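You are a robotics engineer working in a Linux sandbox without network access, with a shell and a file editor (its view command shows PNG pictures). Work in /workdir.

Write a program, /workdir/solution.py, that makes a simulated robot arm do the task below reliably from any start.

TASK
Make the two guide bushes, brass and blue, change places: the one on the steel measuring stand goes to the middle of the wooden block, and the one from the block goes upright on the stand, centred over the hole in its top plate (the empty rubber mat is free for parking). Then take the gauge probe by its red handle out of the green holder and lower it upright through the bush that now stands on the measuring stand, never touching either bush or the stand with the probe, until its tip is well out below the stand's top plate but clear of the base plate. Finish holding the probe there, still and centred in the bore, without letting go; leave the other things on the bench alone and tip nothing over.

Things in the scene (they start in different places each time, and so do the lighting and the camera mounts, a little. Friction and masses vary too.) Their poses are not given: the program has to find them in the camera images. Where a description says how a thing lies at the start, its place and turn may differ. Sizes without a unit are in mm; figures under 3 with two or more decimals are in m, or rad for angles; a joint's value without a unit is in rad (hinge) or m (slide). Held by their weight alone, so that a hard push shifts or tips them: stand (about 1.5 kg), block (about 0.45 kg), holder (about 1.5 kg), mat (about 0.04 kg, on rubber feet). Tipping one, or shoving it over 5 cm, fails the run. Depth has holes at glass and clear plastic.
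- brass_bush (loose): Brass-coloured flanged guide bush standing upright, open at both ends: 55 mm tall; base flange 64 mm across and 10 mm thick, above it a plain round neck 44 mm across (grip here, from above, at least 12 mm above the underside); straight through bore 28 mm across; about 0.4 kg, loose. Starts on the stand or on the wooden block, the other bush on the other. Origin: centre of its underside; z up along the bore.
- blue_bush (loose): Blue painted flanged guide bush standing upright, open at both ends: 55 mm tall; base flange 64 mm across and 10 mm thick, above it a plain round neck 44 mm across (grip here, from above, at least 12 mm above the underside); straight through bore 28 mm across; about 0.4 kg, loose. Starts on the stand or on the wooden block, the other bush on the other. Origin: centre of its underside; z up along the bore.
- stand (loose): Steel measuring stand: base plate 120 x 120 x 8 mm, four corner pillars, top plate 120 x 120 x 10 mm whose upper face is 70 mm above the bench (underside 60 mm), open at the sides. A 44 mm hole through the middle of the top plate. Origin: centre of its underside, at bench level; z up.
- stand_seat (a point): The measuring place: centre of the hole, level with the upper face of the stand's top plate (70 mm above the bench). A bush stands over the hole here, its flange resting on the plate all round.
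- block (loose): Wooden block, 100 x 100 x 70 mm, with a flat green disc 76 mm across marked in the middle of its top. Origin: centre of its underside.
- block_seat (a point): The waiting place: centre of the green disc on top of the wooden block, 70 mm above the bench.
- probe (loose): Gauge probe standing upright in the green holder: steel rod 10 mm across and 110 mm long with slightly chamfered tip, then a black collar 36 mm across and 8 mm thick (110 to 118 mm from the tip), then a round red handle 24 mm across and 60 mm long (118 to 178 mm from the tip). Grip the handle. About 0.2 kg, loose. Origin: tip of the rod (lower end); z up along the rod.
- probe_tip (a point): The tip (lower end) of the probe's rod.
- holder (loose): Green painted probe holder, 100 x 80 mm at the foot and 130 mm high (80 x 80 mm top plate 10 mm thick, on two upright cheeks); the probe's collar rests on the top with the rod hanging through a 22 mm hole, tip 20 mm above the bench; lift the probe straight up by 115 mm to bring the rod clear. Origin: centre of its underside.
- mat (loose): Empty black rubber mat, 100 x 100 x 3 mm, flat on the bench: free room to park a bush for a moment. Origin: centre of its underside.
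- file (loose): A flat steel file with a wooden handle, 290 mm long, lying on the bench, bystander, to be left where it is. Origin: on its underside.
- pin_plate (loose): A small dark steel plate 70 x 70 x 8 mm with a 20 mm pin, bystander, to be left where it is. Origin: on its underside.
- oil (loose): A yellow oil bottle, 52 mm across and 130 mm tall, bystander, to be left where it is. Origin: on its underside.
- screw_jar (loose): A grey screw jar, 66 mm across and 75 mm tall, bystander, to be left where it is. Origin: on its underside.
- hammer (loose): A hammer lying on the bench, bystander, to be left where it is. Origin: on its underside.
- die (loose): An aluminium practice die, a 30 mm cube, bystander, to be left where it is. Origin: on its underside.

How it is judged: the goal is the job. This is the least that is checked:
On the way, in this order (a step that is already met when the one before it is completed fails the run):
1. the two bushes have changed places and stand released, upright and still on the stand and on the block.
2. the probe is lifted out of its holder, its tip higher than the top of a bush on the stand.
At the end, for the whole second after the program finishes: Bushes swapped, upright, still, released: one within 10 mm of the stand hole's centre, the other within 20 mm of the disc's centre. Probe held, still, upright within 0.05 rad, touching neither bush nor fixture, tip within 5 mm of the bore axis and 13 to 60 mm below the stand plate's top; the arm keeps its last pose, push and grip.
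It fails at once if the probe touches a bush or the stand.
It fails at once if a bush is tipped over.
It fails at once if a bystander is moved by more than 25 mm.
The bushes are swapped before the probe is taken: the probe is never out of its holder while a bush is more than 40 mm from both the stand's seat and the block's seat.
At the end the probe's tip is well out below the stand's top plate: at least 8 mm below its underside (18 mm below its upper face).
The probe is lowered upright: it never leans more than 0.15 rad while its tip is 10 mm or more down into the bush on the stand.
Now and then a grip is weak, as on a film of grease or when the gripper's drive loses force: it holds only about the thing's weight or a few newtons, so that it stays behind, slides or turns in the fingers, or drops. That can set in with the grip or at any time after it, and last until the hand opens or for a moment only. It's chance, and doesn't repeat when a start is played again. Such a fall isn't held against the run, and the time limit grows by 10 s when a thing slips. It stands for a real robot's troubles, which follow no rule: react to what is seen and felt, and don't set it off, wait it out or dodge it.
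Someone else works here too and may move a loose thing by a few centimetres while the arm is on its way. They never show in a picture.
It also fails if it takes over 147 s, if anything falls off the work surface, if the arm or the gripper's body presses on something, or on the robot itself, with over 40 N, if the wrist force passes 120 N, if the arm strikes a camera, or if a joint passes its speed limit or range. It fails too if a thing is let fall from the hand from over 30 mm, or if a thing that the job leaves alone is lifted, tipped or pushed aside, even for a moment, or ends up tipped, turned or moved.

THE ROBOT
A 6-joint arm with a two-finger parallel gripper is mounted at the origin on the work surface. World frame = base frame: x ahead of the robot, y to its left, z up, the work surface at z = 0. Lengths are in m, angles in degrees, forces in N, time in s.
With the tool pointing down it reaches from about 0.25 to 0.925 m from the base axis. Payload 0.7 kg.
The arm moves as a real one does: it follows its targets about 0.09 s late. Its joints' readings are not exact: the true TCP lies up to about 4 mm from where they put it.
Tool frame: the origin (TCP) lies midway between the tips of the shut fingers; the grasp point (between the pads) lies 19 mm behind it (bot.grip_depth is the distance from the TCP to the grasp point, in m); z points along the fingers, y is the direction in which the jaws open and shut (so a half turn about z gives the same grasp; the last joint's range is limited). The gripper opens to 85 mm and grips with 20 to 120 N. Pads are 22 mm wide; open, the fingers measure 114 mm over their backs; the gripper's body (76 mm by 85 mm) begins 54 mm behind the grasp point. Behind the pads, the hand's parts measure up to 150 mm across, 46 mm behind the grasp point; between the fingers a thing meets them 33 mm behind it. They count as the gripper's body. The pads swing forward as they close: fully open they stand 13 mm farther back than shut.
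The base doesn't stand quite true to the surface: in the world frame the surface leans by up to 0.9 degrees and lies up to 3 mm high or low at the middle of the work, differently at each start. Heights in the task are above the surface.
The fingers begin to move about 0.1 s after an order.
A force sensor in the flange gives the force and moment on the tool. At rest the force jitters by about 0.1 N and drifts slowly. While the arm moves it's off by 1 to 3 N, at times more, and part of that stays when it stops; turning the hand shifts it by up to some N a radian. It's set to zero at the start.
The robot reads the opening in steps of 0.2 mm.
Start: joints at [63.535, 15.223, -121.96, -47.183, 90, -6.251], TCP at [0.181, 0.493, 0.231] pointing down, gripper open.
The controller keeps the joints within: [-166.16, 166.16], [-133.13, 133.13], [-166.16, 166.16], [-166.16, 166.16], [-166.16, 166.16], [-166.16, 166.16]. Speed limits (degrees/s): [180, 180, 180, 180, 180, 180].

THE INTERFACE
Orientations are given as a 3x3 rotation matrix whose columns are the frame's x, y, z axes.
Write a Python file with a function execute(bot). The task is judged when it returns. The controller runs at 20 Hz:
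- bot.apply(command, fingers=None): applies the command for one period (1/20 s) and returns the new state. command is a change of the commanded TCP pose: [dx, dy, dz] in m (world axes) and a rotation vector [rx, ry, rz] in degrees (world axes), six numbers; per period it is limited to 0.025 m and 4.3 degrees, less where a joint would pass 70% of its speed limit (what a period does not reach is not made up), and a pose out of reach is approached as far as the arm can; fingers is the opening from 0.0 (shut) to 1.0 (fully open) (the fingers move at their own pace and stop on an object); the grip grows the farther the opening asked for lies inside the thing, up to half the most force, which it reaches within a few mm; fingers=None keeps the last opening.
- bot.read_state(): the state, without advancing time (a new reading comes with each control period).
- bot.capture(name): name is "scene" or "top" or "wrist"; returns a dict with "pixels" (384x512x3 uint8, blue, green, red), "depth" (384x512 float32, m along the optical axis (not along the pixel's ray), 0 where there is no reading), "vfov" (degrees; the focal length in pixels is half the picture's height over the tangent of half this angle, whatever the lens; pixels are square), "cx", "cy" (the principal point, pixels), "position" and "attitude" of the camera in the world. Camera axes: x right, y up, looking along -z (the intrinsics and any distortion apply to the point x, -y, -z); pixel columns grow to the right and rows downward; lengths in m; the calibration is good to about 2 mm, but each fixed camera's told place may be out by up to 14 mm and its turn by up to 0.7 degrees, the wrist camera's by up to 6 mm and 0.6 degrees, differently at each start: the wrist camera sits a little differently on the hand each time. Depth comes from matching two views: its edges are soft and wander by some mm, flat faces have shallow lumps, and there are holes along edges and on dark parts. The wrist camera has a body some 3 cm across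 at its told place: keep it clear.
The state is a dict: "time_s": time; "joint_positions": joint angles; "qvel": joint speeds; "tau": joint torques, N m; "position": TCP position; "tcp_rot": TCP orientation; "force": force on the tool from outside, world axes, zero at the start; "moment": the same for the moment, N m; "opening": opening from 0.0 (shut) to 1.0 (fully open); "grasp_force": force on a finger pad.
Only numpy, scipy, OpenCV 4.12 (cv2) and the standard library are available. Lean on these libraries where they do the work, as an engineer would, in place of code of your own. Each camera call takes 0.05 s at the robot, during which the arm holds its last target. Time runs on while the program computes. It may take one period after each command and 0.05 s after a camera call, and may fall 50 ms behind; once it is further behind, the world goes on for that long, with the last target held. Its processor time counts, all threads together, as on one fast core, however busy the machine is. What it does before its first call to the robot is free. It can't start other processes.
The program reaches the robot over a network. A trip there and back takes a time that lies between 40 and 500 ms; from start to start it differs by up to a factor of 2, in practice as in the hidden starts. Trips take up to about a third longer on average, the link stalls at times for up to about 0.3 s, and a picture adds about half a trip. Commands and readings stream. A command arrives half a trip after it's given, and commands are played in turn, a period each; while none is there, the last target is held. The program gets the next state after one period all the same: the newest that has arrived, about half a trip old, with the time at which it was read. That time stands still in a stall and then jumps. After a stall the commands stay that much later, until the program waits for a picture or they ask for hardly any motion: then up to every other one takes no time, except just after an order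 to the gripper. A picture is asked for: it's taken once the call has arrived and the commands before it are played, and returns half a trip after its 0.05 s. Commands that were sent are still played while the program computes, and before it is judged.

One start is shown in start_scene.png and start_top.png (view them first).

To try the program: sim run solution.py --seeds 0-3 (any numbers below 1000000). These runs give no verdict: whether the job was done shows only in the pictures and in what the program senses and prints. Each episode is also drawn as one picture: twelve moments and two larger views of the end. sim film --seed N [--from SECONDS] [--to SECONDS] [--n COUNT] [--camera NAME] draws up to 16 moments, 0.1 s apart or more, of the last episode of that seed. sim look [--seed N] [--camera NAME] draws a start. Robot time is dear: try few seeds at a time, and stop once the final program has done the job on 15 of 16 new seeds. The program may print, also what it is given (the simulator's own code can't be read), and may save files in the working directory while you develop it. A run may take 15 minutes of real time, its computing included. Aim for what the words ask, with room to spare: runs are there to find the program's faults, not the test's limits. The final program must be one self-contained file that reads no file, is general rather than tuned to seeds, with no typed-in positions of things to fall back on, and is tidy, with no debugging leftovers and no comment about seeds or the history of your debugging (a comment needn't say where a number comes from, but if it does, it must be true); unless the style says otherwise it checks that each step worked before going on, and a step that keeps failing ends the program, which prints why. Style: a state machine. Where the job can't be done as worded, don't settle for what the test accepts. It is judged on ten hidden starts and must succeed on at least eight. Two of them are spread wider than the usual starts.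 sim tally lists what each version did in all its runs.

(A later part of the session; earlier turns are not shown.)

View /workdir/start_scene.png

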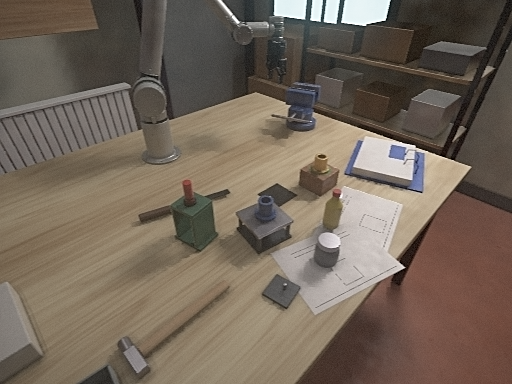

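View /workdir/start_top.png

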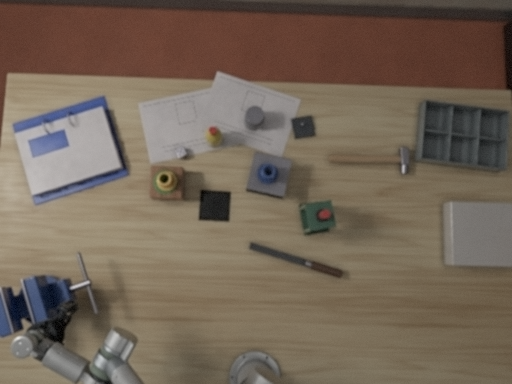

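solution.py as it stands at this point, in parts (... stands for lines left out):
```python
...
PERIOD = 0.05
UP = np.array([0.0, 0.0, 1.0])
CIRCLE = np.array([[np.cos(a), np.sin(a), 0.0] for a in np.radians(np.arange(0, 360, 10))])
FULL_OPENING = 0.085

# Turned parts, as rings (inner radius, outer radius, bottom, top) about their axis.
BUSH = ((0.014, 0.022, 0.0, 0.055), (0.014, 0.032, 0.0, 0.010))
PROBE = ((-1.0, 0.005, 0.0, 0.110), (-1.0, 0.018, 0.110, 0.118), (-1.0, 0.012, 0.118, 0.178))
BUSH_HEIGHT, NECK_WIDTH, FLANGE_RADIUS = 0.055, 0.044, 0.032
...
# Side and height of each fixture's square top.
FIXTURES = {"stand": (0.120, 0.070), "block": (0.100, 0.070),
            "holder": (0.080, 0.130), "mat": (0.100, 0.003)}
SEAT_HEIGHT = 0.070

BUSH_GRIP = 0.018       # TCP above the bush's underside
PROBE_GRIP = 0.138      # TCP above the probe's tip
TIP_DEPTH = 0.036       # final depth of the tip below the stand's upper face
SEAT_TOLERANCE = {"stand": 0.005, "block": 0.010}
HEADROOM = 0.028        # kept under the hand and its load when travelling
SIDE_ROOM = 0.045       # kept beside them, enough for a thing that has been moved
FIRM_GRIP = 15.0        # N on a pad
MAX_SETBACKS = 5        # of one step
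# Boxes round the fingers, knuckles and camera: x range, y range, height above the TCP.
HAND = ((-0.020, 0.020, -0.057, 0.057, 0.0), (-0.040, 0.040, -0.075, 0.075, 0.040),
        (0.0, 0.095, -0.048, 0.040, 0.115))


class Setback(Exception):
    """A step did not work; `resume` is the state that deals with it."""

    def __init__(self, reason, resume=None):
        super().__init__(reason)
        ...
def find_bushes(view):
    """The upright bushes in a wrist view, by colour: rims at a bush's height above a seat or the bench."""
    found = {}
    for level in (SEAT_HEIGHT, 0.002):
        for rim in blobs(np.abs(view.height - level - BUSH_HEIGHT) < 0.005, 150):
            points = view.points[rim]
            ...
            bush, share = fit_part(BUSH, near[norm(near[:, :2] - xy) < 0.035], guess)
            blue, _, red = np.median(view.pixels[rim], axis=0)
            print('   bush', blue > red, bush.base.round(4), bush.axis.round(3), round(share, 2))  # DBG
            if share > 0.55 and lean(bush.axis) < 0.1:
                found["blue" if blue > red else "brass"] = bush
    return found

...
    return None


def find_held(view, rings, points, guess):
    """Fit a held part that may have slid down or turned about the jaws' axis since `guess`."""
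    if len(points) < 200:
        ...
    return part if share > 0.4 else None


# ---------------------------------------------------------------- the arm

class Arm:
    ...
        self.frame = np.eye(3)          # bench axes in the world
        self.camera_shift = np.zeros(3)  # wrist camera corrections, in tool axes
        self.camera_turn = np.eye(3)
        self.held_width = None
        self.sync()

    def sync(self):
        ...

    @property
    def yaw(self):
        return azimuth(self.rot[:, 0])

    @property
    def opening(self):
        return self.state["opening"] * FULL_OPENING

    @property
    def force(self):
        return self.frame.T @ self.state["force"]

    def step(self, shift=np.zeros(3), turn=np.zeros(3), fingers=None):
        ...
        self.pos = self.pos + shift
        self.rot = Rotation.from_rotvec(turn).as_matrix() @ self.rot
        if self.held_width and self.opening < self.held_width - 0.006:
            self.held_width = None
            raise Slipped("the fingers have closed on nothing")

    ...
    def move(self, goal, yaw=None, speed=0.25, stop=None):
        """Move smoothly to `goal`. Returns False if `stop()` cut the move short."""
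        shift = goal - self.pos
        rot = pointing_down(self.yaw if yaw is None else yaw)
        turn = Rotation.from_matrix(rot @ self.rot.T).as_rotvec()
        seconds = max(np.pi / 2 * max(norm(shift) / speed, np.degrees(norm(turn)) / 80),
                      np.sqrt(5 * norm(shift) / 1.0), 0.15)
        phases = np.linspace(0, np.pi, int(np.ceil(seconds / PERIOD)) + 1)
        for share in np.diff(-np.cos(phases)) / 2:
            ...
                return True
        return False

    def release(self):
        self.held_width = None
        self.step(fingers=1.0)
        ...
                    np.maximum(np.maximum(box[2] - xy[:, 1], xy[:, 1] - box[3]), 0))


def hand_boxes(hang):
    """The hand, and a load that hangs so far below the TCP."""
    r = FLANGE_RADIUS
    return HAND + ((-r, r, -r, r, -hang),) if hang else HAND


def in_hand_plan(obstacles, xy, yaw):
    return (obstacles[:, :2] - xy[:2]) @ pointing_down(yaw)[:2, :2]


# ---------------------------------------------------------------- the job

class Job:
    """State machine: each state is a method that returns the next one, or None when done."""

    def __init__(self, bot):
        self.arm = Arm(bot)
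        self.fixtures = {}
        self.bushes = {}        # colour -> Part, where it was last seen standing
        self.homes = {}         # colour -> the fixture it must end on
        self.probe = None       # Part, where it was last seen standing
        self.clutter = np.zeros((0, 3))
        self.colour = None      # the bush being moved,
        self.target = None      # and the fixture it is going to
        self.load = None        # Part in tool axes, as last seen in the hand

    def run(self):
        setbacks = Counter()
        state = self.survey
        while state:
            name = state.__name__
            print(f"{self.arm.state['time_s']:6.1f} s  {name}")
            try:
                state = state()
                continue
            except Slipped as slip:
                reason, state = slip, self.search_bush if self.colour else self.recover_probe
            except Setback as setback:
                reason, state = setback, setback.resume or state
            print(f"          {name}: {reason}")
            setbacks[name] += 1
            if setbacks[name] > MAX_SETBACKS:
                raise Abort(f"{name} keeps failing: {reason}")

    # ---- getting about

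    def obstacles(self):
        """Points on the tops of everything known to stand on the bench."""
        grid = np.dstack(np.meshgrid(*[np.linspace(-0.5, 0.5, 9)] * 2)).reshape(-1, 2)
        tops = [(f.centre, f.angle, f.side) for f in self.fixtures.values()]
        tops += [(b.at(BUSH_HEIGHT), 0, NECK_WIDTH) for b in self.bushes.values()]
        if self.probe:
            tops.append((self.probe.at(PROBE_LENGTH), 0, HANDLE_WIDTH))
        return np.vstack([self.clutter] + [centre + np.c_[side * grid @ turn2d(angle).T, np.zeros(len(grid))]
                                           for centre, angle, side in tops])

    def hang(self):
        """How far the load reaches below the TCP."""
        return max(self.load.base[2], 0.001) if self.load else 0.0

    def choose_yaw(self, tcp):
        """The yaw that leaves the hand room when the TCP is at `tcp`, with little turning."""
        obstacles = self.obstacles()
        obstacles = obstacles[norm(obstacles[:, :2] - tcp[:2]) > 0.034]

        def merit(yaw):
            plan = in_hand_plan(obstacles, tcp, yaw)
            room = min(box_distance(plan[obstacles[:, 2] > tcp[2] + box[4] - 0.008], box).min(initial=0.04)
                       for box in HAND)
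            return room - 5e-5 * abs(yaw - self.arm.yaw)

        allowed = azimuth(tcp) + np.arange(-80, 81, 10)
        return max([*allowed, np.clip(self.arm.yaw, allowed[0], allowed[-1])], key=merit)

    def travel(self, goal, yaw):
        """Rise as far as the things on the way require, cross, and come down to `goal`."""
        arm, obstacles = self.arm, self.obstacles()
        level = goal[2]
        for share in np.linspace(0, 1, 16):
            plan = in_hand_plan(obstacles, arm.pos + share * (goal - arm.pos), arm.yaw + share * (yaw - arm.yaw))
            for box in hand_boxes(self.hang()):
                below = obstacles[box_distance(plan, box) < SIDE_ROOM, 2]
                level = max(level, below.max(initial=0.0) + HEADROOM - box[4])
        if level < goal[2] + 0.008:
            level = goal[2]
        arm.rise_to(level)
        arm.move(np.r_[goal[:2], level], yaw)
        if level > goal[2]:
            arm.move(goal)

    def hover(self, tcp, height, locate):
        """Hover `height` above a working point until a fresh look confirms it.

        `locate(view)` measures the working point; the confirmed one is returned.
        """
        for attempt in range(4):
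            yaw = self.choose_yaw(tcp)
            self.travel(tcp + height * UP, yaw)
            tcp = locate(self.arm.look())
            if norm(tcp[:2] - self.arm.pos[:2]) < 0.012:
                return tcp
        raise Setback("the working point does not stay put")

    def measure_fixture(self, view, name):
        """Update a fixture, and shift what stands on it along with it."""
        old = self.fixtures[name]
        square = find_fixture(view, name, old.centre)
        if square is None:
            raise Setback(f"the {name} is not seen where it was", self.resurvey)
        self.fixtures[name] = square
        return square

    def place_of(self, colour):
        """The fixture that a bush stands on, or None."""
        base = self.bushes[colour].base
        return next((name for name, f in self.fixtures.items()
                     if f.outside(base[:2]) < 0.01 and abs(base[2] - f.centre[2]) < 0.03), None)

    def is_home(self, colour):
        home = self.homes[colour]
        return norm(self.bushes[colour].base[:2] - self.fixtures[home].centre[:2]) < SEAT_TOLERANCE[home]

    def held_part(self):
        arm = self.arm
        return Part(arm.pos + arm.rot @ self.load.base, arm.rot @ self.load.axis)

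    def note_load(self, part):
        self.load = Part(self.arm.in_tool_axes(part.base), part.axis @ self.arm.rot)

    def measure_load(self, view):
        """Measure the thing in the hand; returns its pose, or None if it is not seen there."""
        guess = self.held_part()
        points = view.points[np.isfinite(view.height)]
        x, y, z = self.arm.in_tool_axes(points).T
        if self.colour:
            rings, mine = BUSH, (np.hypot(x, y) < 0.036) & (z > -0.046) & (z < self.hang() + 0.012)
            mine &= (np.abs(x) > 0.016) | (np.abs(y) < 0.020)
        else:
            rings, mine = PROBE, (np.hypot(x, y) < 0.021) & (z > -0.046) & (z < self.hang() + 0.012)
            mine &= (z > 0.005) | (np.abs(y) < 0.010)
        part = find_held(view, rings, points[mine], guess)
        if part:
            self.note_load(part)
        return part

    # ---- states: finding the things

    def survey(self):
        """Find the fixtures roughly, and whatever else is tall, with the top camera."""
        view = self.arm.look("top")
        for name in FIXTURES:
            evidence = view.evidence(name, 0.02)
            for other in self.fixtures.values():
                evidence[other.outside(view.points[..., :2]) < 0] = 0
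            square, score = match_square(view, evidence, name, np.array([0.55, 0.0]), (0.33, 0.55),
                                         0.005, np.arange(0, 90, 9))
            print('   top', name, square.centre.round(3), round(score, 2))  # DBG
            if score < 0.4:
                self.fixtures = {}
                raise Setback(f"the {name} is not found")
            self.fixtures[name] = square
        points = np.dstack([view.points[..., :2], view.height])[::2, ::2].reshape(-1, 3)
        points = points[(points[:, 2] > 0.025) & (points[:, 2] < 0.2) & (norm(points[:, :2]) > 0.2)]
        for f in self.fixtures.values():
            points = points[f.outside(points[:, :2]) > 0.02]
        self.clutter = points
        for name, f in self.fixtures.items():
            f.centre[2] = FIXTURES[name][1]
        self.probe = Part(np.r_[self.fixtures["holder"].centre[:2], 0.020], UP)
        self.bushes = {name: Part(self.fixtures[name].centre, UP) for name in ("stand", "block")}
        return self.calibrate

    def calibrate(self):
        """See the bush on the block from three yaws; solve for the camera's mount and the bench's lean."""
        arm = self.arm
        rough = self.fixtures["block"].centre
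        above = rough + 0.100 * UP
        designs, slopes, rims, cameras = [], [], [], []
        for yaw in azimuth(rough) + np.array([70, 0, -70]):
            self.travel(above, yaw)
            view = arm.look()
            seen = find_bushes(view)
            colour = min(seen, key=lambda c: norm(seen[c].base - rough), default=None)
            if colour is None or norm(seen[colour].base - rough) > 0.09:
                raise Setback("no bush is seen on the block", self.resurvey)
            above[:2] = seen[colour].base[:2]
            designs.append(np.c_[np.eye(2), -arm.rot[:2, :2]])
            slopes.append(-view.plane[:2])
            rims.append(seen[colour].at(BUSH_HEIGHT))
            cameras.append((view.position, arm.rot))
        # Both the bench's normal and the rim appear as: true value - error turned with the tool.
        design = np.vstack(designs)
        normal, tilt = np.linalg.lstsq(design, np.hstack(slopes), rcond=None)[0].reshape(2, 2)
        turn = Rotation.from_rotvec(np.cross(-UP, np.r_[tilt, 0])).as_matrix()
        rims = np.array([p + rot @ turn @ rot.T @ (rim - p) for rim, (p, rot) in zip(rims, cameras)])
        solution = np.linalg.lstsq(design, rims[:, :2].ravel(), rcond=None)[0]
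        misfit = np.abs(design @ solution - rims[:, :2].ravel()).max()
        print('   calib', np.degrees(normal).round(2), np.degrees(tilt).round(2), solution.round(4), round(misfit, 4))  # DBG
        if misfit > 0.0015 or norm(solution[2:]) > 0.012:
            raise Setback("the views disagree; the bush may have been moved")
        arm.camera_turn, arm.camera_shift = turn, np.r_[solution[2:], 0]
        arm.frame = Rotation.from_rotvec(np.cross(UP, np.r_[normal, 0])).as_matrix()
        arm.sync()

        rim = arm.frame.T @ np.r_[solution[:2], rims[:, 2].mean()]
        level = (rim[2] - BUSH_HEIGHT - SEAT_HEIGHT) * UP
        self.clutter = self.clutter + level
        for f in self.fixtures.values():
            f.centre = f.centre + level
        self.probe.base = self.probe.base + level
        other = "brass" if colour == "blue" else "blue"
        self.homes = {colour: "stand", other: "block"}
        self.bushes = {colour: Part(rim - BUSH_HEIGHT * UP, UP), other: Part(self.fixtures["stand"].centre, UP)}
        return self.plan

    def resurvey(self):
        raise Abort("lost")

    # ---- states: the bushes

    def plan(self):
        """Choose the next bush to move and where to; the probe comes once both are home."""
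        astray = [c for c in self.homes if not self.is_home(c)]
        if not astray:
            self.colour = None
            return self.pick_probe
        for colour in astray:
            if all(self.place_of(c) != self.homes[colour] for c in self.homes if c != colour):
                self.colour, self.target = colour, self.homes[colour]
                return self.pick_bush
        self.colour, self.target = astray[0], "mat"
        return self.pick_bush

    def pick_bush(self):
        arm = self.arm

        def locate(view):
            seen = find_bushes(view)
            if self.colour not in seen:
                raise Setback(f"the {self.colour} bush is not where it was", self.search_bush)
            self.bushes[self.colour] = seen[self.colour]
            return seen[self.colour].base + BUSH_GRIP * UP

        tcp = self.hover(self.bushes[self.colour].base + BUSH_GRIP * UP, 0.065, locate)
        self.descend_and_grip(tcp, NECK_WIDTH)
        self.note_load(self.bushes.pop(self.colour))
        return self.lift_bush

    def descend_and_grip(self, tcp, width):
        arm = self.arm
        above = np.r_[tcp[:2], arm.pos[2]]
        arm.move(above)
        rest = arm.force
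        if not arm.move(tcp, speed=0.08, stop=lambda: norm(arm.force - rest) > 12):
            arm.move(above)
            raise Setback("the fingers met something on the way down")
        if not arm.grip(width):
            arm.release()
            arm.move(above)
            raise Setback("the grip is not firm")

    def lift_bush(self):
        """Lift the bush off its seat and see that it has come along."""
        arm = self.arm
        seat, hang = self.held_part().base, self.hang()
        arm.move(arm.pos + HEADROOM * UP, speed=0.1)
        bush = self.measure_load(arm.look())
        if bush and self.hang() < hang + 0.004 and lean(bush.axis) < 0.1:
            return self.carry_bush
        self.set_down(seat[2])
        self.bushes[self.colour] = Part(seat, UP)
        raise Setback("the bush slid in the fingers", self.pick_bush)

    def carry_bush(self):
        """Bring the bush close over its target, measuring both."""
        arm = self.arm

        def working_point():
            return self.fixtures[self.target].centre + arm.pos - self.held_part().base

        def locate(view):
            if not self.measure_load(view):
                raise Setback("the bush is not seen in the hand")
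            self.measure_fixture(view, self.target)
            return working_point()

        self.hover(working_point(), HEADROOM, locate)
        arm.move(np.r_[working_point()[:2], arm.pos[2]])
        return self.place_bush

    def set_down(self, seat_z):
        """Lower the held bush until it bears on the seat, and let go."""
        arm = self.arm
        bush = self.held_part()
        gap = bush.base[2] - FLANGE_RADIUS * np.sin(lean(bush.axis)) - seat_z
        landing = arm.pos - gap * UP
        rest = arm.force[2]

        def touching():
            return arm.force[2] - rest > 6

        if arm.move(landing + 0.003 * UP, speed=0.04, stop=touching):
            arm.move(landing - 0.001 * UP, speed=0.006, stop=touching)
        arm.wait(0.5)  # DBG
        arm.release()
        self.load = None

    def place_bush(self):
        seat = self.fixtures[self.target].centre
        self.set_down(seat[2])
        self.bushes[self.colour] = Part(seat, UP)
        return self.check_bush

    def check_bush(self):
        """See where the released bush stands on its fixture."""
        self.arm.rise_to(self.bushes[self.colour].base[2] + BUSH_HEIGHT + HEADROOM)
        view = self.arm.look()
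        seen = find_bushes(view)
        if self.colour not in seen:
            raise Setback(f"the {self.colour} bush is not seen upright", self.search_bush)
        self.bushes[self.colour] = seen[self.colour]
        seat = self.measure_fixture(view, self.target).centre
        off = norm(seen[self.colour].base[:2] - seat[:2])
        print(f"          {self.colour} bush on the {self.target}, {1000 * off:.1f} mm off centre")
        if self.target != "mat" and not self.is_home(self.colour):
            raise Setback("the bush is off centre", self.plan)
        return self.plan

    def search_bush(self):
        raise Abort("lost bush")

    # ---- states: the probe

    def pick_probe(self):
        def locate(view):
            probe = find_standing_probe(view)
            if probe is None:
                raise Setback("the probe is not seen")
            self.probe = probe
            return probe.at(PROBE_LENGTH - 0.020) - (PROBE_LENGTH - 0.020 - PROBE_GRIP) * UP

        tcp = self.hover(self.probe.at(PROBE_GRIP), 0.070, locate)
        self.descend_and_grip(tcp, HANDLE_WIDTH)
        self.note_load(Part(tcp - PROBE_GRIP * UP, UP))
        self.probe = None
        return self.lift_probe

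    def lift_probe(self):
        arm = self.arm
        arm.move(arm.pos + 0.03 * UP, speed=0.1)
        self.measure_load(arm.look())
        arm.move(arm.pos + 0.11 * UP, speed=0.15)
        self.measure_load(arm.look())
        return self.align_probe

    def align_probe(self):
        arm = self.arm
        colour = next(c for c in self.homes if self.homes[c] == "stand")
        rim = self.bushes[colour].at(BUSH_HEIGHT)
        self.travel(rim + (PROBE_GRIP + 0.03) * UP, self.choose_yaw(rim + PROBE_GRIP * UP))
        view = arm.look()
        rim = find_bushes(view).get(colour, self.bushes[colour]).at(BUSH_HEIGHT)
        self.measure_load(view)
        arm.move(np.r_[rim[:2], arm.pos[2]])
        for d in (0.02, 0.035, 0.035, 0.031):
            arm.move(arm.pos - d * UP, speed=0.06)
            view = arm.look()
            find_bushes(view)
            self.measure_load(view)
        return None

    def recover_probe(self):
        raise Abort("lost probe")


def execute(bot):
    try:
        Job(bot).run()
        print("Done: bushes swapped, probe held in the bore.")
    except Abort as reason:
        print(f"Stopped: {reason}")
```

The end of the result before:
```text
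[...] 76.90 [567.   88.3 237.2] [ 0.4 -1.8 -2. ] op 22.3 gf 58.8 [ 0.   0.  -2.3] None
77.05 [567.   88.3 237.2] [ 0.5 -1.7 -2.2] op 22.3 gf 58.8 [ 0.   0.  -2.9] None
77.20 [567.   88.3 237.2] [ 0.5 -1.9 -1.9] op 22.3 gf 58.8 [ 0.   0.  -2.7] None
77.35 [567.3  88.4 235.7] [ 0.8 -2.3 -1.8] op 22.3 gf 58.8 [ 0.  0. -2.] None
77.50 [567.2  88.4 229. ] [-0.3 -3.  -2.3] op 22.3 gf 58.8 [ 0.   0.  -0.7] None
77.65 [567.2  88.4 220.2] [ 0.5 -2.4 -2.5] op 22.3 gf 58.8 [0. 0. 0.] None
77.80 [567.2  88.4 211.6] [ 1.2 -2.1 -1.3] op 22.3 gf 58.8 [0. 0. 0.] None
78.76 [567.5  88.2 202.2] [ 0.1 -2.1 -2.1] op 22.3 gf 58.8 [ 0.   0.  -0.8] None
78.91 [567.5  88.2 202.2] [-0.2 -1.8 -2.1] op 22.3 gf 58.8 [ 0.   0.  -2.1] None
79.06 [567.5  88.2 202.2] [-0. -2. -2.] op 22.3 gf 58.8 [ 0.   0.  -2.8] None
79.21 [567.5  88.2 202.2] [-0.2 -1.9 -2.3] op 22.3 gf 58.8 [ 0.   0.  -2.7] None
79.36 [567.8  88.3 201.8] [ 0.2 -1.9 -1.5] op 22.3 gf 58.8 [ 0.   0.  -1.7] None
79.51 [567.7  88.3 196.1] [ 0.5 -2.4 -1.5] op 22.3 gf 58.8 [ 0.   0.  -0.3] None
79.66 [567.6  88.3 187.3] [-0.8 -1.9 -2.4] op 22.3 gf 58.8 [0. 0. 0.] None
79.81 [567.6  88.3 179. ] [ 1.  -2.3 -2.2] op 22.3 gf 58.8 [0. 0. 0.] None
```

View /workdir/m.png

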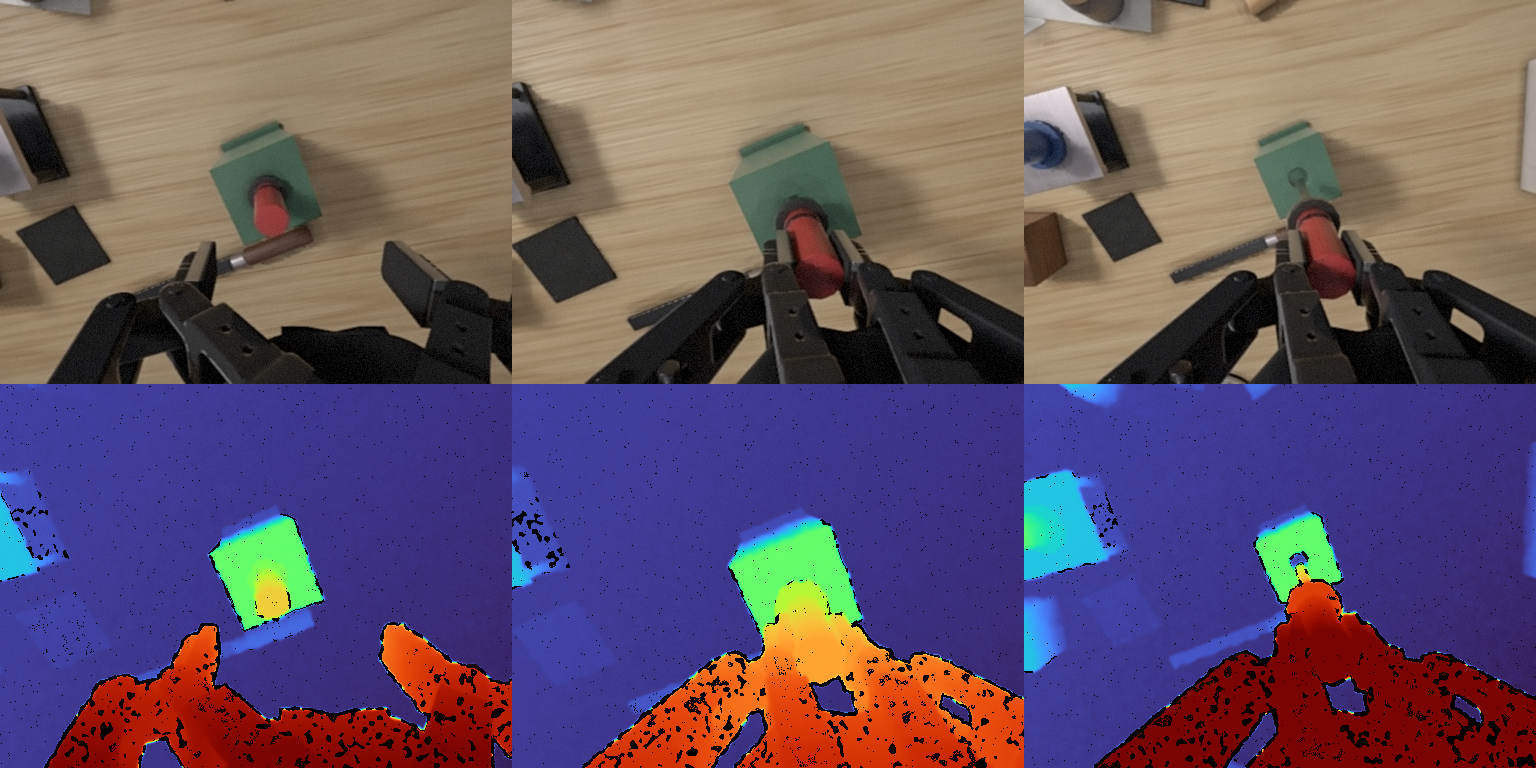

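```bash
cd /workdir; python3 - <<'E'
s=open('solution.py').read()
def rep(a,b):
    global s
    assert s.count(a)==1,(s.count(a),a)
    s=s.replace(a,b)
def between(a,b,new):
    global s
    i=s.index(a);j=s.index(b,i) if b else len(s)
    s=s[:i]+new+s[j:]
between('BUSH_GRIP =','class Setback','''BUSH_GRIP = 0.018       # TCP above the bush's underside
PROBE_GRIP = 0.138      # TCP above the probe's tip
TIP_DEPTH = 0.032       # final depth of the tip below the stand's upper face
SEAT_TOLERANCE = {"stand": 0.006, "block": 0.012}
HEADROOM = 0.025        # kept under the hand and its load when travelling
SIDE_ROOM = 0.045       # kept beside them, enough for a thing that has been moved
SLIDE = 0.003           # a thing that shifts this far in the fingers has slipped
FIRM_GRIP = 15.0        # N on a pad
LIGHT_SQUEEZE = 0.001   # opening asked for inside the measured one, for a light grip
MAX_SETBACKS = 4        # of one state
# Boxes round the fingers, knuckles, body and camera: x range, y range, height above the TCP.
HAND = ((-0.020, 0.020, -0.057, 0.057, 0.0), (-0.025, 0.025, -0.075, 0.075, 0.040),
        (-0.040, 0.040, -0.045, 0.045, 0.070), (0.0, 0.095, -0.048, 0.010, 0.115))


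''')
rep('''    for level in (SEAT_HEIGHT, 0.002):''','''    for level in (0.010, 0.002, SEAT_HEIGHT):''')
rep('''lean(bush.axis) < 0.1:
                found''','''lean(bush.axis) < 0.2:
                found''')
between('def find_held','# ---------------------------------------------------------------- the arm','''def find_held(rings, points, guess, pivot, jaw_axis):
    """Fit a held part that may have slid down or turned about the jaws' axis since `guess`."""
    if len(points) < 1000:
        return None
    sample = points[::len(points) // 300 + 1]
    turns = Rotation.from_rotvec(np.outer(np.arange(-0.4, 0.41, 0.08), jaw_axis)).as_matrix()
    starts = [Part(pivot + turn @ (guess.at(-drop) - pivot), turn @ guess.axis)
              for turn in turns for drop in np.arange(-0.009, 0.040, 0.003)]
    start = min(starts, key=lambda p: np.minimum(np.abs(surface_distance(rings, p, sample)), 0.004).sum())
    points = points[np.abs(surface_distance(rings, start, points)) < 0.007]
    if len(points) < 1000:
        return None
    part, share = fit_part(rings, points, start)
    print('   held', (part.base - guess.base).round(4), part.axis.round(3), round(share, 2), len(points))  # DBG
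    return part if share > 0.6 else None


''')
rep('''        self.held_width = None
        self.sync()
''','''        self.tilt = np.eye(3)           # of the tool from pointing down, to keep a load upright
        self.held_width = None
        self.sync()
''')
rep('''        return azimuth(self.rot[:, 0])
''','''        return azimuth((self.rot @ self.tilt.T)[:, 0])
''')
rep('''    @property
    def force(self):''','''    @property
    def firm(self):
        return self.state["grasp_force"] > FIRM_GRIP

    @property
    def force(self):''')
rep('''        rot = pointing_down(self.yaw if yaw is None else yaw)
''','''        rot = pointing_down(self.yaw if yaw is None else yaw) @ self.tilt
''')
rep('''np.sqrt(5 * norm(shift) / 1.0), 0.15)''','''np.sqrt(np.pi ** 2 / 2 * norm(shift) / MAX_ACCELERATION), 0.15)''')
rep('''np.degrees(norm(turn)) / 80)''','''np.degrees(norm(turn)) / MAX_TURN_RATE)''')
rep('''FULL_OPENING = 0.085
''','''FULL_OPENING = 0.085
MAX_ACCELERATION = 1.0  # m/s^2
MAX_TURN_RATE = 80.0    # degrees/s
''')
between('        firm = 0\n','    def release','''        periods = 0
        for _ in range(50):
            self.step()
            periods = periods + 1 if self.firm and abs(self.opening - width) < 0.004 else 0
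            if periods == 4:
                self.held_width = width
                return True
        return False

    def ease_grip(self):
        self.step(fingers=(self.opening - LIGHT_SQUEEZE) / FULL_OPENING)

''')
rep('''        self.held_width = None
        self.step(fingers=1.0)''','''        self.held_width, self.tilt = None, np.eye(3)
        self.step(fingers=1.0)''')
between('def hand_boxes','def in_hand_plan','')
between('class Job:',None,'''class Job:
    """State machine: each state is a method that returns the next one, or None when done."""

    def __init__(self, bot):
        self.arm = Arm(bot)
        self.fixtures = {}      # name -> Square
        self.bushes = {}        # colour -> Part, where it was last seen standing
        self.homes = {}         # colour -> the fixture it must end on
        self.probe = None       # Part, where it was last seen standing
        self.clutter = np.zeros((0, 3))     # points on other tall things, from the top camera
        self.nearby = np.zeros((0, 3))      # points on tall things in the last wrist view
        self.colour = None      # the bush being moved, None while working on the probe
        self.target = None      # the fixture it is going to
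        self.load = None        # Part in tool axes, as last seen in the hand

    def run(self):
        setbacks = Counter()
        state = self.survey
        while state:
            name = state.__name__
            print(f"{self.arm.state['time_s']:6.1f} s  {name}")
            try:
                state = state()
                continue
            except Slipped as slip:
                reason, state = slip, self.search_bush if self.colour else self.search_probe
            except Setback as setback:
                reason, state = setback, setback.resume or state
            print(f"          {name}: {reason}")
            setbacks[name] += 1
            if setbacks[name] > MAX_SETBACKS:
                raise Abort(f"{name} keeps failing: {reason}")

    # ---- what is known of the scene

    def look(self):
        """Take a wrist picture, and note the tall things in it that are not the hand or its load."""
        view = self.arm.look()
        points = view.points[::4, ::4]
        x, y, z = np.moveaxis(self.arm.in_tool_axes(points), -1, 0)
        hand = (np.abs(x) < 0.08) & (np.abs(y) < 0.09) & (z < self.hang() + 0.005)
        near_hand = cv2.dilate(hand.astype(np.uint8), np.ones((7, 7), np.uint8)) > 0
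        self.nearby = points[(view.height[::4, ::4] > 0.025) & ~near_hand]
        return view

    def obstacles(self):
        """Points on the tops of everything known to stand on the bench."""
        grid = np.dstack(np.meshgrid(*[np.linspace(-0.5, 0.5, 9)] * 2)).reshape(-1, 2)
        tops = [(f.centre, f.angle, f.side) for f in self.fixtures.values()]
        tops += [(b.at(BUSH_HEIGHT), 0, NECK_WIDTH) for b in self.bushes.values()]
        if self.probe:
            tops.append((self.probe.at(PROBE_LENGTH), 0, HANDLE_WIDTH))
        known = [centre + np.c_[side * grid @ turn2d(angle).T, np.zeros(len(grid))] for centre, angle, side in tops]
        return np.vstack([self.clutter, self.nearby] + known)

    def measure_fixture(self, view, name):
        square = find_fixture(view, name, self.fixtures[name].centre)
        if square:
            self.fixtures[name] = square
        return square

    def measure_bush(self, view, colour):
        bush = find_bushes(view).get(colour)
        if bush:
            self.bushes[colour] = bush
        return bush

    def measure_load(self, view, floor=-np.inf):
        """Measure the thing in the hand from the points above `floor`; returns how far it has slipped."""
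        arm, guess = self.arm, self.held_part()
        points = view.points[view.points[..., 2] > floor]
        x, y, z = arm.in_tool_axes(points).T
        rings, half_width, radius = (BUSH, 0.020, 0.036) if self.colour else (PROBE, 0.010, 0.021)
        within = (np.abs(y) < radius) & (np.abs(x) < 0.07) & (z > -0.046) & (z < self.hang() + 0.012)
        finger = (np.abs(x) < 0.016) & (np.abs(y) > half_width) & (z < 0.005)
        pivot = arm.pos - arm.bot.grip_depth * arm.rot[:, 2]
        part = find_held(rings, points[within & ~finger], guess, pivot, arm.rot[:, 1])
        if part is None:
            arm.wait(0.5)   # lets the fingers report a thing that has just dropped
            raise Setback("the load is not seen in the hand")
        self.note_load(part)
        return max(abs(part.base[2] - guess.base[2]), norm(part.base[:2] - guess.base[:2]) / 2)

    def note_load(self, part):
        self.load = Part(self.arm.in_tool_axes(part.base), part.axis @ self.arm.rot)

    def held_part(self):
        arm = self.arm
        return Part(arm.pos + arm.rot @ self.load.base, arm.rot @ self.load.axis)

    def hang(self):
        """How far the load reaches below the TCP."""
        return self.load.base[2] if self.load else 0.0

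    def place_of(self, colour):
        """The fixture that a bush stands on, or None."""
        base = self.bushes[colour].base
        return next((name for name, f in self.fixtures.items()
                     if f.outside(base[:2]) < 0.01 and abs(base[2] - f.centre[2]) < 0.03), None)

    def off_centre(self, colour, name):
        return norm(self.bushes[colour].base[:2] - self.fixtures[name].centre[:2])

    def is_home(self, colour):
        home = self.homes[colour]
        return self.off_centre(colour, home) < SEAT_TOLERANCE[home]

    @property
    def guide(self):
        """Colour of the bush that the probe goes through."""
        return next(colour for colour, home in self.homes.items() if home == "stand")

    # ---- getting about

    def choose_yaw(self, tcp):
        """A yaw that leaves the hand room when the TCP is at `tcp`: the present one if that will do."""
        obstacles = self.obstacles()
        distance = norm(obstacles[:, :2] - tcp[:2])
        obstacles = obstacles[(distance > 0.036) & (distance < 0.15)]

        def room(yaw):
            plan = in_hand_plan(obstacles, tcp, yaw)
            return min(box_distance(plan[obstacles[:, 2] > tcp[2] + box[4] - 0.008], box).min(initial=0.04)
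                       for box in HAND)

        allowed = azimuth(tcp) + np.arange(-90, 91, 10)
        best = max(allowed, key=lambda yaw: room(yaw) - 5e-5 * abs(yaw - self.arm.yaw))
        present = np.clip(self.arm.yaw, allowed[0], allowed[-1])
        return present if room(present) > min(0.025, room(best) - 0.008) else best

    def cross(self, goal, yaw):
        """Go above `goal`: as high as it, or as the things on the way require."""
        arm, obstacles, boxes = self.arm, self.obstacles(), HAND
        if self.load:
            slide_room = 0.0 if self.colour else 0.015
            boxes += ((-FLANGE_RADIUS, FLANGE_RADIUS) * 2 + (-self.hang() - slide_room,),)
        level = goal[2]
        for share in np.linspace(0, 1, 12):
            plan = in_hand_plan(obstacles, arm.pos + share * (goal - arm.pos), arm.yaw + share * (yaw - arm.yaw))
            for box in boxes:
                tallest = obstacles[box_distance(plan, box) < SIDE_ROOM, 2].max(initial=0.0)
                level = max(level, tallest + HEADROOM - box[4])
        arm.rise_to(level)
        arm.move(np.r_[goal[:2], level], yaw)

    def hover(self, tcp, height, locate):
        """Hover `height` above a working point until a fresh look from there confirms it.

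        `locate(view)` measures the point or gives None; the confirmed point is returned,
        or None if it is not seen from higher up either.
        """
        arm, backed_off = self.arm, False
        self.cross(tcp + height * UP, self.choose_yaw(tcp))
        for _ in range(6):
            seen = locate(self.look())
            if seen is None:
                if backed_off:
                    return None
                backed_off = True
                self.cross(arm.pos + 0.08 * UP - 0.04 * arm.rot[:, 0], arm.yaw)
                continue
            tcp, yaw = seen, self.choose_yaw(seen)
            off = norm(tcp[:2] - arm.pos[:2])
            if off > 0.030 or abs(yaw - arm.yaw) > 5:
                self.cross(tcp + height * UP, yaw)
            elif arm.pos[2] > tcp[2] + height + 0.020:
                arm.move(np.r_[tcp[:2], arm.pos[2]])
                arm.move(tcp + height * UP)
            else:
                arm.move(np.r_[tcp[:2], arm.pos[2]])
                if off < 0.012:
                    return tcp
        raise Setback("the working point does not stay put")

    def tcp_for(self, origin):
        """Where the TCP puts the load's origin at `origin`; tilts the tool if the load leans."""
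        arm = self.arm
        if lean(self.held_part().axis) > 0.015:
            arm.tilt = Rotation.align_vectors(-UP, self.load.axis)[0].as_matrix()
        return origin - pointing_down(arm.yaw) @ arm.tilt @ self.load.base

    def descend_and_grip(self, tcp, width):
        arm = self.arm
        above, rest = arm.pos, arm.force
        if not arm.move(tcp, speed=0.08, stop=lambda: norm(arm.force - rest) > 12):
            arm.move(above)
            raise Setback("the fingers met something on the way down")
        if not arm.grip(width):
            arm.release()
            arm.move(above)
            raise Setback("the grip is not firm")

    def set_down(self, origin):
        """Lower the load until its origin is all but at `origin`, or it bears, and let go.

        The grip is eased first, so that a load that lands early slides instead of being pressed.
        """
        arm = self.arm
        landing, rest = self.tcp_for(origin) + 0.0007 * UP, arm.force[2]
        if arm.pos[2] > landing[2] + HEADROOM + 0.005:
            arm.move(landing + HEADROOM * UP, speed=0.1)
        arm.ease_grip()
        arm.move(landing, speed=0.03, stop=lambda: arm.force[2] - rest > 8)
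        arm.wait(0.2)
        self.let_go()

    def let_go(self):
        self.arm.release()
        self.load = None

    def search(self, find):
        """Look from above round the place where the load was lost, until `find(view)` succeeds."""
        arm = self.arm
        spot = arm.measured_pos
        self.let_go()
        height = self.fixtures["stand"].centre[2] + 0.190
        for shift in ((-0.03, 0), (-0.15, 0), (0, 0.15), (0, -0.15)):
            self.cross(np.r_[spot[:2] + turn2d(azimuth(spot)) @ shift, height], azimuth(spot))
            if find(self.look()):
                return True
        return False

    # ---- states: finding the things

    def survey(self):
        """Find the fixtures roughly, and whatever else is tall, with the top camera."""
        view = self.arm.look("top")
        points = np.dstack([view.points[..., :2], view.height])[::2, ::2].reshape(-1, 3)
        points = points[(points[:, 2] > 0.025) & (points[:, 2] < 0.2) & (norm(points[:, :2]) > 0.2)]
        self.fixtures = {}
        for name, (_, height) in FIXTURES.items():
            evidence = view.evidence(name, 0.02)
            for other in self.fixtures.values():
                evidence[other.outside(view.points[..., :2]) < 0] = 0
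            square, score = match_square(view, evidence, name, WORK_CENTRE, WORK_REACH, 0.005, np.arange(0, 90, 9))
            print('   top', name, square.centre.round(3), round(score, 2))  # DBG
            if score < 0.35:
                raise Setback(f"the {name} is not found")
            square.centre[2] = height
            self.fixtures[name] = square
            points = points[square.outside(points[:, :2]) > 0.02]
        self.clutter = points
        self.probe = Part(self.fixtures["holder"].centre - ROD_LENGTH * UP, UP)
        self.bushes = {name: Part(self.fixtures[name].centre, UP) for name in ("stand", "block")}
        return self.calibrate

    def calibrate(self):
        """See the bush on the block from three yaws; solve for the camera's mount and the bench's lean."""
        arm = self.arm
        base = self.bushes["block"].base
        designs, slopes, rims, cameras = [], [], [], []
        turns = [70, 0, -70] if arm.yaw > azimuth(base) else [-70, 0, 70]
        for yaw in azimuth(base) + np.array(turns):
            self.cross(base + 0.100 * UP, yaw)
            if arm.pos[2] > base[2] + 0.130 and not rims:
                self.cross(base + 0.100 * UP, yaw)
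            view = self.look()
            seen = find_bushes(view)
            colour = min(seen, key=lambda c: norm(seen[c].base - base), default=None)
            if colour is None or norm(seen[colour].base - base) > 0.09:
                raise Setback("no bush is seen on the block")
            self.bushes["block"], base = seen[colour], seen[colour].base
            designs.append(np.c_[np.eye(2), -arm.rot[:2, :2]])
            slopes.append(-view.plane[:2])
            rims.append(seen[colour].at(BUSH_HEIGHT))
            cameras.append((view.position, arm.rot))
        # The bench's normal and the rim both appear as a true value less an error that turns with the tool.
        design = np.vstack(designs)
        normal, tilt = np.linalg.lstsq(design, np.hstack(slopes), rcond=None)[0].reshape(2, 2)
        turn = Rotation.from_rotvec(np.cross(-UP, np.r_[tilt, 0])).as_matrix()
        rims = np.array([p + rot @ turn @ rot.T @ (rim - p) for rim, (p, rot) in zip(rims, cameras)])
        solution = np.linalg.lstsq(design, rims[:, :2].ravel(), rcond=None)[0]
        misfit = np.abs(design @ solution - rims[:, :2].ravel()).max()
        print('   calib', np.degrees(normal).round(2), np.degrees(tilt).round(2), solution.round(4), round(misfit, 4))  # DBG
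        if misfit > 0.0015 or norm(solution[2:]) > 0.012:
            raise Setback("the views disagree; the bush may have been moved")
        arm.camera_turn, arm.camera_shift = turn, np.r_[solution[2:], 0]
        arm.frame = Rotation.from_rotvec(np.cross(UP, np.r_[normal, 0])).as_matrix()
        arm.sync()

        # The survey's heights were above the bench; put them into the bench frame.
        base = arm.frame.T @ np.r_[solution[:2], rims[:, 2].mean()] - BUSH_HEIGHT * UP
        level = (base[2] - SEAT_HEIGHT) * UP
        self.clutter, self.nearby = self.clutter + level, self.nearby @ arm.frame
        for fixture in self.fixtures.values():
            fixture.centre = fixture.centre + level
        self.probe.base = self.probe.base + level
        self.fixtures["block"].centre = base
        other = "brass" if colour == "blue" else "blue"
        self.homes = {colour: "stand", other: "block"}
        self.bushes = {colour: Part(base, UP), other: Part(self.fixtures["stand"].centre, UP)}
        return self.plan

    # ---- states: the bushes

    def plan(self):
        """Move a bush whose home is free; if neither's is, park one on the mat."""
        astray = [colour for colour in self.homes if not self.is_home(colour)]
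        if not astray:
            return self.check_swap
        self.colour, self.target = astray[0], "mat"
        for colour in astray:
            if all(self.place_of(other) != self.homes[colour] for other in self.homes if other != colour):
                self.colour, self.target = colour, self.homes[colour]
        return self.pick_bush

    def pick_bush(self):
        place = self.place_of(self.colour)

        def locate(view):
            bush = self.measure_bush(view, self.colour)
            if place:
                self.measure_fixture(view, place)
            return bush.at(BUSH_GRIP) if bush else None

        tcp = self.hover(self.bushes[self.colour].at(BUSH_GRIP), 0.065, locate)
        if tcp is None:
            raise Setback(f"the {self.colour} bush is not where it was", self.search_bush)
        self.descend_and_grip(tcp, NECK_WIDTH)
        self.note_load(self.bushes[self.colour])
        self.arm.move(tcp + HEADROOM * UP, speed=0.1)
        return self.check_lift

    def check_lift(self):
        """See that the lifted bush has come along; if not, put it back for a new grip."""
        seat = self.bushes[self.colour].base
        if self.measure_load(self.look(), seat[2] + 0.004) > SLIDE or not self.arm.firm:
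            self.set_down(seat)
            raise Setback("the bush slid in the fingers", self.pick_bush)
        del self.bushes[self.colour]
        return self.place_bush

    def place_bush(self):
        def locate(view):
            self.measure_load(view, self.fixtures[self.target].centre[2] + 0.006)
            seat = self.measure_fixture(view, self.target)
            return self.tcp_for(seat.centre) if seat else None

        if self.hover(self.tcp_for(self.fixtures[self.target].centre), HEADROOM, locate) is None:
            raise Setback(f"the {self.target} is not where it was")
        seat = self.fixtures[self.target].centre
        self.set_down(seat)
        self.bushes[self.colour] = Part(seat, UP)
        return self.check_bush

    def check_bush(self):
        """See where the released bush stands on its fixture."""
        self.arm.rise_to(self.bushes[self.colour].base[2] + BUSH_HEIGHT + HEADROOM)
        view = self.look()
        if not self.measure_bush(view, self.colour):
            raise Setback(f"the {self.colour} bush is not seen upright", self.search_bush)
        self.measure_fixture(view, self.target)
        print(f"          {self.colour} bush on the {self.target}, "
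              f"{1000 * self.off_centre(self.colour, self.target):.1f} mm off centre")
        if self.target != "mat" and not self.is_home(self.colour):
            raise Setback("the bush is off centre", self.plan)
        return self.plan

    def search_bush(self):
        if not self.search(lambda view: self.measure_bush(view, self.colour)):
            raise Abort(f"the {self.colour} bush is not found standing upright")
        return self.plan

    def check_swap(self):
        """See both bushes on their seats once more before the probe is taken."""
        stand, block = self.fixtures["stand"].centre, self.fixtures["block"].centre
        middle = (stand + block) / 2
        across = azimuth(middle) + (azimuth(block - stand) - azimuth(middle)) % 180 - 90
        self.cross(middle + 0.190 * UP, across)
        view = self.look()
        for self.colour, home in self.homes.items():
            if not (self.measure_bush(view, self.colour) and self.measure_fixture(view, home)):
                self.cross(self.fixtures[home].centre + 0.130 * UP, self.arm.yaw)
                closer = self.look()
                self.measure_fixture(closer, home)
                if not self.measure_bush(closer, self.colour):
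                    raise Setback(f"the {self.colour} bush is not seen on the {home}", self.search_bush)
            if not self.is_home(self.colour):
                raise Setback(f"the {self.colour} bush is off its seat", self.plan)
        self.colour = None
        return self.pick_probe

    # ---- states: the probe

    def measure_probe(self, view):
        probe = find_standing_probe(view)
        if probe:
            self.probe = probe
        return probe

    def pick_probe(self):
        def locate(view):
            self.measure_fixture(view, "holder")
            return self.probe.at(PROBE_GRIP) if self.measure_probe(view) else None

        tcp = self.hover(self.probe.at(PROBE_GRIP), 0.070, locate)
        if tcp is None:
            raise Setback("the probe is not where it was", self.search_probe)
        self.descend_and_grip(tcp, HANDLE_WIDTH)
        self.note_load(self.probe)
        self.probe = None
        fell_into_bush = self.fixtures["stand"].outside(tcp[:2]) < 0
        return self.hold_probe if fell_into_bush else self.lift_probe

    def lift_probe(self):
        """Draw the probe out in two stages; if it slides, it goes back for a new grip."""
        arm, top = self.arm, self.fixtures["holder"].centre[2]
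        for tip_z in (top - ROD_LENGTH + HEADROOM, top + HEADROOM):
            arm.rise_to(tip_z + self.hang(), speed=0.15)
            if self.measure_load(self.look(), top + 0.004) > SLIDE or not arm.firm:
                raise Setback("the probe slid in the fingers", self.return_probe)
        return self.align_probe

    def return_probe(self):
        """Hang the probe back in its holder."""
        def locate(view):
            self.measure_load(view, self.fixtures["holder"].centre[2] + 0.004)
            top = self.measure_fixture(view, "holder")
            return self.tcp_for(top.centre) if top else None

        tip, top = self.held_part().base, self.fixtures["holder"].centre
        if norm(tip[:2] - top[:2]) > 0.02 or tip[2] > top[2]:
            if self.hover(self.tcp_for(top), HEADROOM, locate) is None:
                raise Setback("the holder is not where it was")
            tip = self.fixtures["holder"].centre
        self.probe = Part(np.r_[tip[:2], self.fixtures["holder"].centre[2] - ROD_LENGTH], UP)
        self.set_down(self.probe.base)
        return self.pick_probe if all(map(self.is_home, self.homes)) else self.plan

    def search_probe(self):
        if not self.search(self.measure_probe):
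            raise Abort("the probe is not found standing upright")
        return self.pick_probe

    def rim(self):
        return self.bushes[self.guide].at(BUSH_HEIGHT)

    def tip_error(self):
        """The tip's distance from the bore's axis, and its depth below the stand's upper face."""
        tip = self.held_part().base
        return norm(tip[:2] - self.rim()[:2]), self.rim()[2] - BUSH_HEIGHT - tip[2]

    def align_probe(self):
        """Bring the tip upright to just above the middle of the bore."""
        def locate(view):
            self.measure_load(view, self.rim()[2] + 0.004)
            if not self.measure_bush(view, self.guide):
                return None
            if self.measure_fixture(view, "stand") and not self.is_home(self.guide):
                raise Setback("the bush on the stand is off its seat", self.return_probe)
            return self.tcp_for(self.rim())

        tcp = self.hover(self.tcp_for(self.rim()), 0.040, locate)
        for _ in range(4):
            if tcp is None:
                raise Setback("the bush on the stand is not seen")
            self.arm.move(np.r_[tcp[:2], self.arm.pos[2]])
            self.arm.move(tcp + 0.012 * UP, speed=0.06)
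            tcp = locate(self.look())
            if tcp is not None and self.tip_error()[0] < 0.002 and lean(self.held_part().axis) < 0.025:
                return self.insert_probe
        raise Setback("the tip does not settle over the bore")

    def insert_probe(self):
        """Lower the probe half way, and see that it is still in line."""
        self.arm.move(self.tcp_for(self.rim() - 0.035 * UP), speed=0.05)
        self.measure_load(self.look(), self.rim()[2] + 0.004)
        if self.tip_error()[0] > 0.005 or lean(self.held_part().axis) > 0.06:
            raise Setback("the probe is out of line in the bore", self.align_probe)
        return self.hold_probe

    def hold_probe(self):
        """Bring the tip to its depth, until two looks in a row show it centred, upright and still."""
        arm, good_looks, slides = self.arm, 0, 0
        for _ in range(8):
            if not good_looks:
                arm.move(self.tcp_for(self.rim() - (BUSH_HEIGHT + TIP_DEPTH) * UP), speed=0.04)
            slid = self.measure_load(self.look(), self.rim()[2] + 0.004) > SLIDE / 2 or not arm.firm
            off, depth = self.tip_error()
            tilt = lean(self.held_part().axis)
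            print(f"          tip {1000 * off:.1f} mm off the axis, {1000 * depth:.1f} mm deep, leaning {tilt:.3f} rad")
            if depth > ROD_LENGTH - BUSH_HEIGHT - 0.002:
                self.probe = self.held_part()
                self.let_go()
                raise Setback("the probe has slid down onto the bush", self.pick_probe)
            slides += slid
            if slides > 2:
                raise Setback("the probe keeps sliding in the fingers", self.return_probe)
            placed = off < 0.0025 and abs(depth - TIP_DEPTH) < 0.006 and tilt < 0.025
            good_looks = good_looks + 1 if placed and not slid else 0
            if good_looks == 2:
                return None
        raise Setback("the probe does not settle in the bore")


def execute(bot):
    try:
        Job(bot).run()
        print("Done: bushes swapped, probe held in the bore.")
    except Abort as reason:
        print(f"Stopped: {reason}")
''')
rep('''SEAT_HEIGHT = 0.070
''','''SEAT_HEIGHT = 0.070
# The part of the bench that is searched: what the arm can reach ahead of it.
WORK_CENTRE, WORK_REACH = np.array([0.55, 0.0]), (0.33, 0.55)
''')
open('solution.py','w').write(s)
E
cat > dev/gt.py <<'E'

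_g=Arm.grip; _done=[]
def _grip(self,w):
    r=_g(self,w)
    if not _done:
        _done.append(1); o=self.opening
        for d in (3,2,1.5,1,.5,0):
            self.step(fingers=(o-d/1000)/.085); self.wait(1.0); print('GRIP',d,self.opening,self.state['grasp_force'])
        self.step(fingers=0.); self.wait(.5)
    return r
Arm.grip=_grip
E
cat solution.py dev/tail.py dev/gt.py > dev/rec.py; sim run dev/rec.py --seeds 5
```

```text
seed 5: ran (93.83 s, 1.72 s of it while the program computed)
  peaks (forces smoothed over 0.04 s; joint_speed as a share of its limit): {'wrist_N': 22.36, 'joint_speed': 0.42}
  printed:
       0.0 s  survey
       top stand [0.655 0.06  0.067] 0.68
       top block [0.595 0.265 0.07 ] 0.73
       top holder [ 0.43  -0.23   0.124] 0.64
       top mat [0.51  0.065 0.001] 0.75
       0.8 s  calibrate
       bush True [0.5978 0.2659 0.068 ] [ 0.002 -0.012  1.   ] 0.91
       bush True [0.5989 0.2627 0.0681] [ 0.002 -0.011  1.   ] 0.92
       bush True [0.5969 0.2608 0.0681] [ 0.003 -0.016  1.   ] 0.92
       calib [ 0.06 -0.68] [-0.03  0.02] [ 0.5964  0.2627 -0.0024 -0.0015] 0.0002
      10.2 s  plan
      10.2 s  pick_bush
       bush True [0.5964 0.264  0.0656] [-0.005 -0.003  1.   ] 0.93
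       fixture block [0.5933 0.2712 0.066 ] 0.75
    GRIP 3 0.04181124121779859 62.60346041992307
    GRIP 2 0.04181124121779859 62.602630611509085
    GRIP 1.5 0.04181124121779859 62.60264321230352
    GRIP 1 0.042046135831381726 56.37547157239169
    GRIP 0.5 0.04228103044496487 23.313895238097757
    GRIP 0 0.042750819672131145 0.49900043031811947
      21.8 s  check_lift
       held [-0.0007 -0.0003 -0.    ] [0.003 0.007 1.   ] 0.96 9801
      22.8 s  place_bush
       held [0.0005 0.0003 0.0004] [0.001 0.001 1.   ] 0.96 9746
       fixture mat [ 0.507   0.068  -0.0009] 0.59
       held [ 0.0004 -0.0005  0.001 ] [0.003 0.001 1.   ] 0.96 9835
       fixture mat [ 0.508   0.068  -0.0006] 0.56
      29.8 s  check_bush
       bush True [ 0.5079  0.0687 -0.0006] [ 0.002 -0.003  1.   ] 0.93
       fixture mat [ 0.508   0.068  -0.0007] 0.83
              blue bush on the mat, 0.7 mm off centre
      31.4 s  plan
      31.4 s  pick_bush
       bush False [0.6553 0.0659 0.0654] [-0.002  0.001  1.   ] 0.93
       fixture stand [0.656 0.066 0.066] 0.8
      37.0 s  check_lift
       held [-0.0009  0.0001 -0.0003] [0.005 0.003 1.   ] 0.97 9865
      38.0 s  place_bush
       held [0.0005 0.0003 0.0009] [ 0.002 -0.003  1.   ] 0.96 9826
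       fixture block [0.5933 0.2712 0.0661] 0.55
      43.2 s  check_bush
       bush True [ 0.5075  0.0681 -0.0011] [ 0.003 -0.002  1.   ] 0.88
       bush False [0.5934 0.2706 0.0656] [ 0.002 -0.     1.   ] 0.92
       fixture block [0.5933 0.2722 0.066 ] 0.79
              brass bush on the block, 1.5 mm off centre
      44.8 s  plan
      44.8 s  pick_bush
       bush True [ 0.5083  0.0684 -0.001 ] [-0.005  0.     1.   ] 0.86
       fixture mat [ 0.508   0.068  -0.0011] 0.88
       bush True [ 0.5082  0.0688 -0.0007] [-0.    -0.004  1.   ] 0.91
       fixture mat [ 0.508   0.068  -0.0008] 0.84
      52.2 s  check_lift
       held [-0.0007 -0.     -0.0253] [-0.005  0.003  1.   ] 0.96 5538
              check_lift: the bush slid in the fingers
      54.3 s  pick_bush
       bush True [ 0.5083  0.0702 -0.0006] [-0.    -0.007  1.   ] 0.92
       fixture mat [ 0.508   0.068  -0.0007] 0.84
      58.9 s  check_lift
       held [ 0.0013 -0.      0.0009] [ 0.003 -0.002  1.   ] 0.96 10038
      59.9 s  place_bush
       held [-0.0006  0.0004  0.0003] [ 0.007 -0.001  1.   ] 0.97 10062
       fixture stand [0.656 0.066 0.066] 0.58
      65.1 s  check_bush
       bush True [0.657  0.0653 0.0654] [-0.003 -0.005  1.   ] 0.93
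       bush False [0.5934 0.2718 0.0657] [ 0.006 -0.002  1.   ] 0.9
       fixture stand [0.656 0.066 0.066] 0.82
              blue bush on the stand, 1.2 mm off centre
      66.7 s  plan
      66.7 s  check_swap
       bush True [0.6566 0.0651 0.065 ] [ 0.004 -0.005  1.   ] 0.83
       bush False [0.5944 0.2715 0.0652] [-0.011  0.006  1.   ] 0.86
       fixture stand [0.657  0.066  0.0658] 0.8
       bush True [0.6566 0.0651 0.065 ] [ 0.004 -0.005  1.   ] 0.83
       bush False [0.5944 0.2715 0.0652] [-0.011  0.006  1.   ] 0.86
       fixture block [0.5943 0.2722 0.066 ] 0.79
      69.2 s  pick_probe
       fixture holder [ 0.437  -0.225   0.1253] 0.81
       probe [ 0.4381 -0.2266  0.1731] [ 0.002 -0.009  1.   ] 0.92
      76.0 s  lift_probe
       held [-0.0007 -0.0008 -0.0002] [ 0.001 -0.001  1.   ] 0.96 3960
       held [ 0.0009 -0.001   0.0005] [-0.005  0.007  1.   ] 0.95 4087
      79.6 s  align_probe
       held [-0.0001  0.     -0.0001] [-0.002  0.003  1.   ] 0.96 4099
       bush False [0.5941 0.2717 0.0653] [ 0.001 -0.006  1.   ] 0.82
       bush True [0.6571 0.0652 0.0647] [-0.009 -0.015  1.   ] 0.75
       fixture stand [0.656  0.067  0.0656] 0.67
       held [-0.     -0.0001 -0.    ] [-0.003  0.005  1.   ] 0.95 4052
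       bush False [0.594  0.272  0.0655] [-0.002 -0.     1.   ] 0.84
       bush True [0.6572 0.065  0.065 ] [-0.001 -0.004  1.   ] 0.8
       fixture stand [0.655  0.065  0.0657] 0.67
      85.6 s  insert_probe
       held [0.0001 0.0002 0.    ] [-0.002  0.003  1.   ] 0.96 4015
      88.2 s  hold_probe
       held [-0.0007  0.0001  0.    ] [0.001 0.004 1.   ] 0.96 3981
              tip 0.8 mm off the axis, 32.0 mm deep, leaning 0.004 rad
       held [ 0.0008 -0.0002 -0.0001] [-0.003  0.003  1.   ] 0.95 3988
              tip 0.2 mm off the axis, 32.1 mm deep, leaning 0.005 rad
    Done: bushes swapped, probe held in the bore.
    /workdir/dev/r_217389203.pkl
seed 5 drawn, picture: /workdir/pics/film_7_5.png
1 run
```

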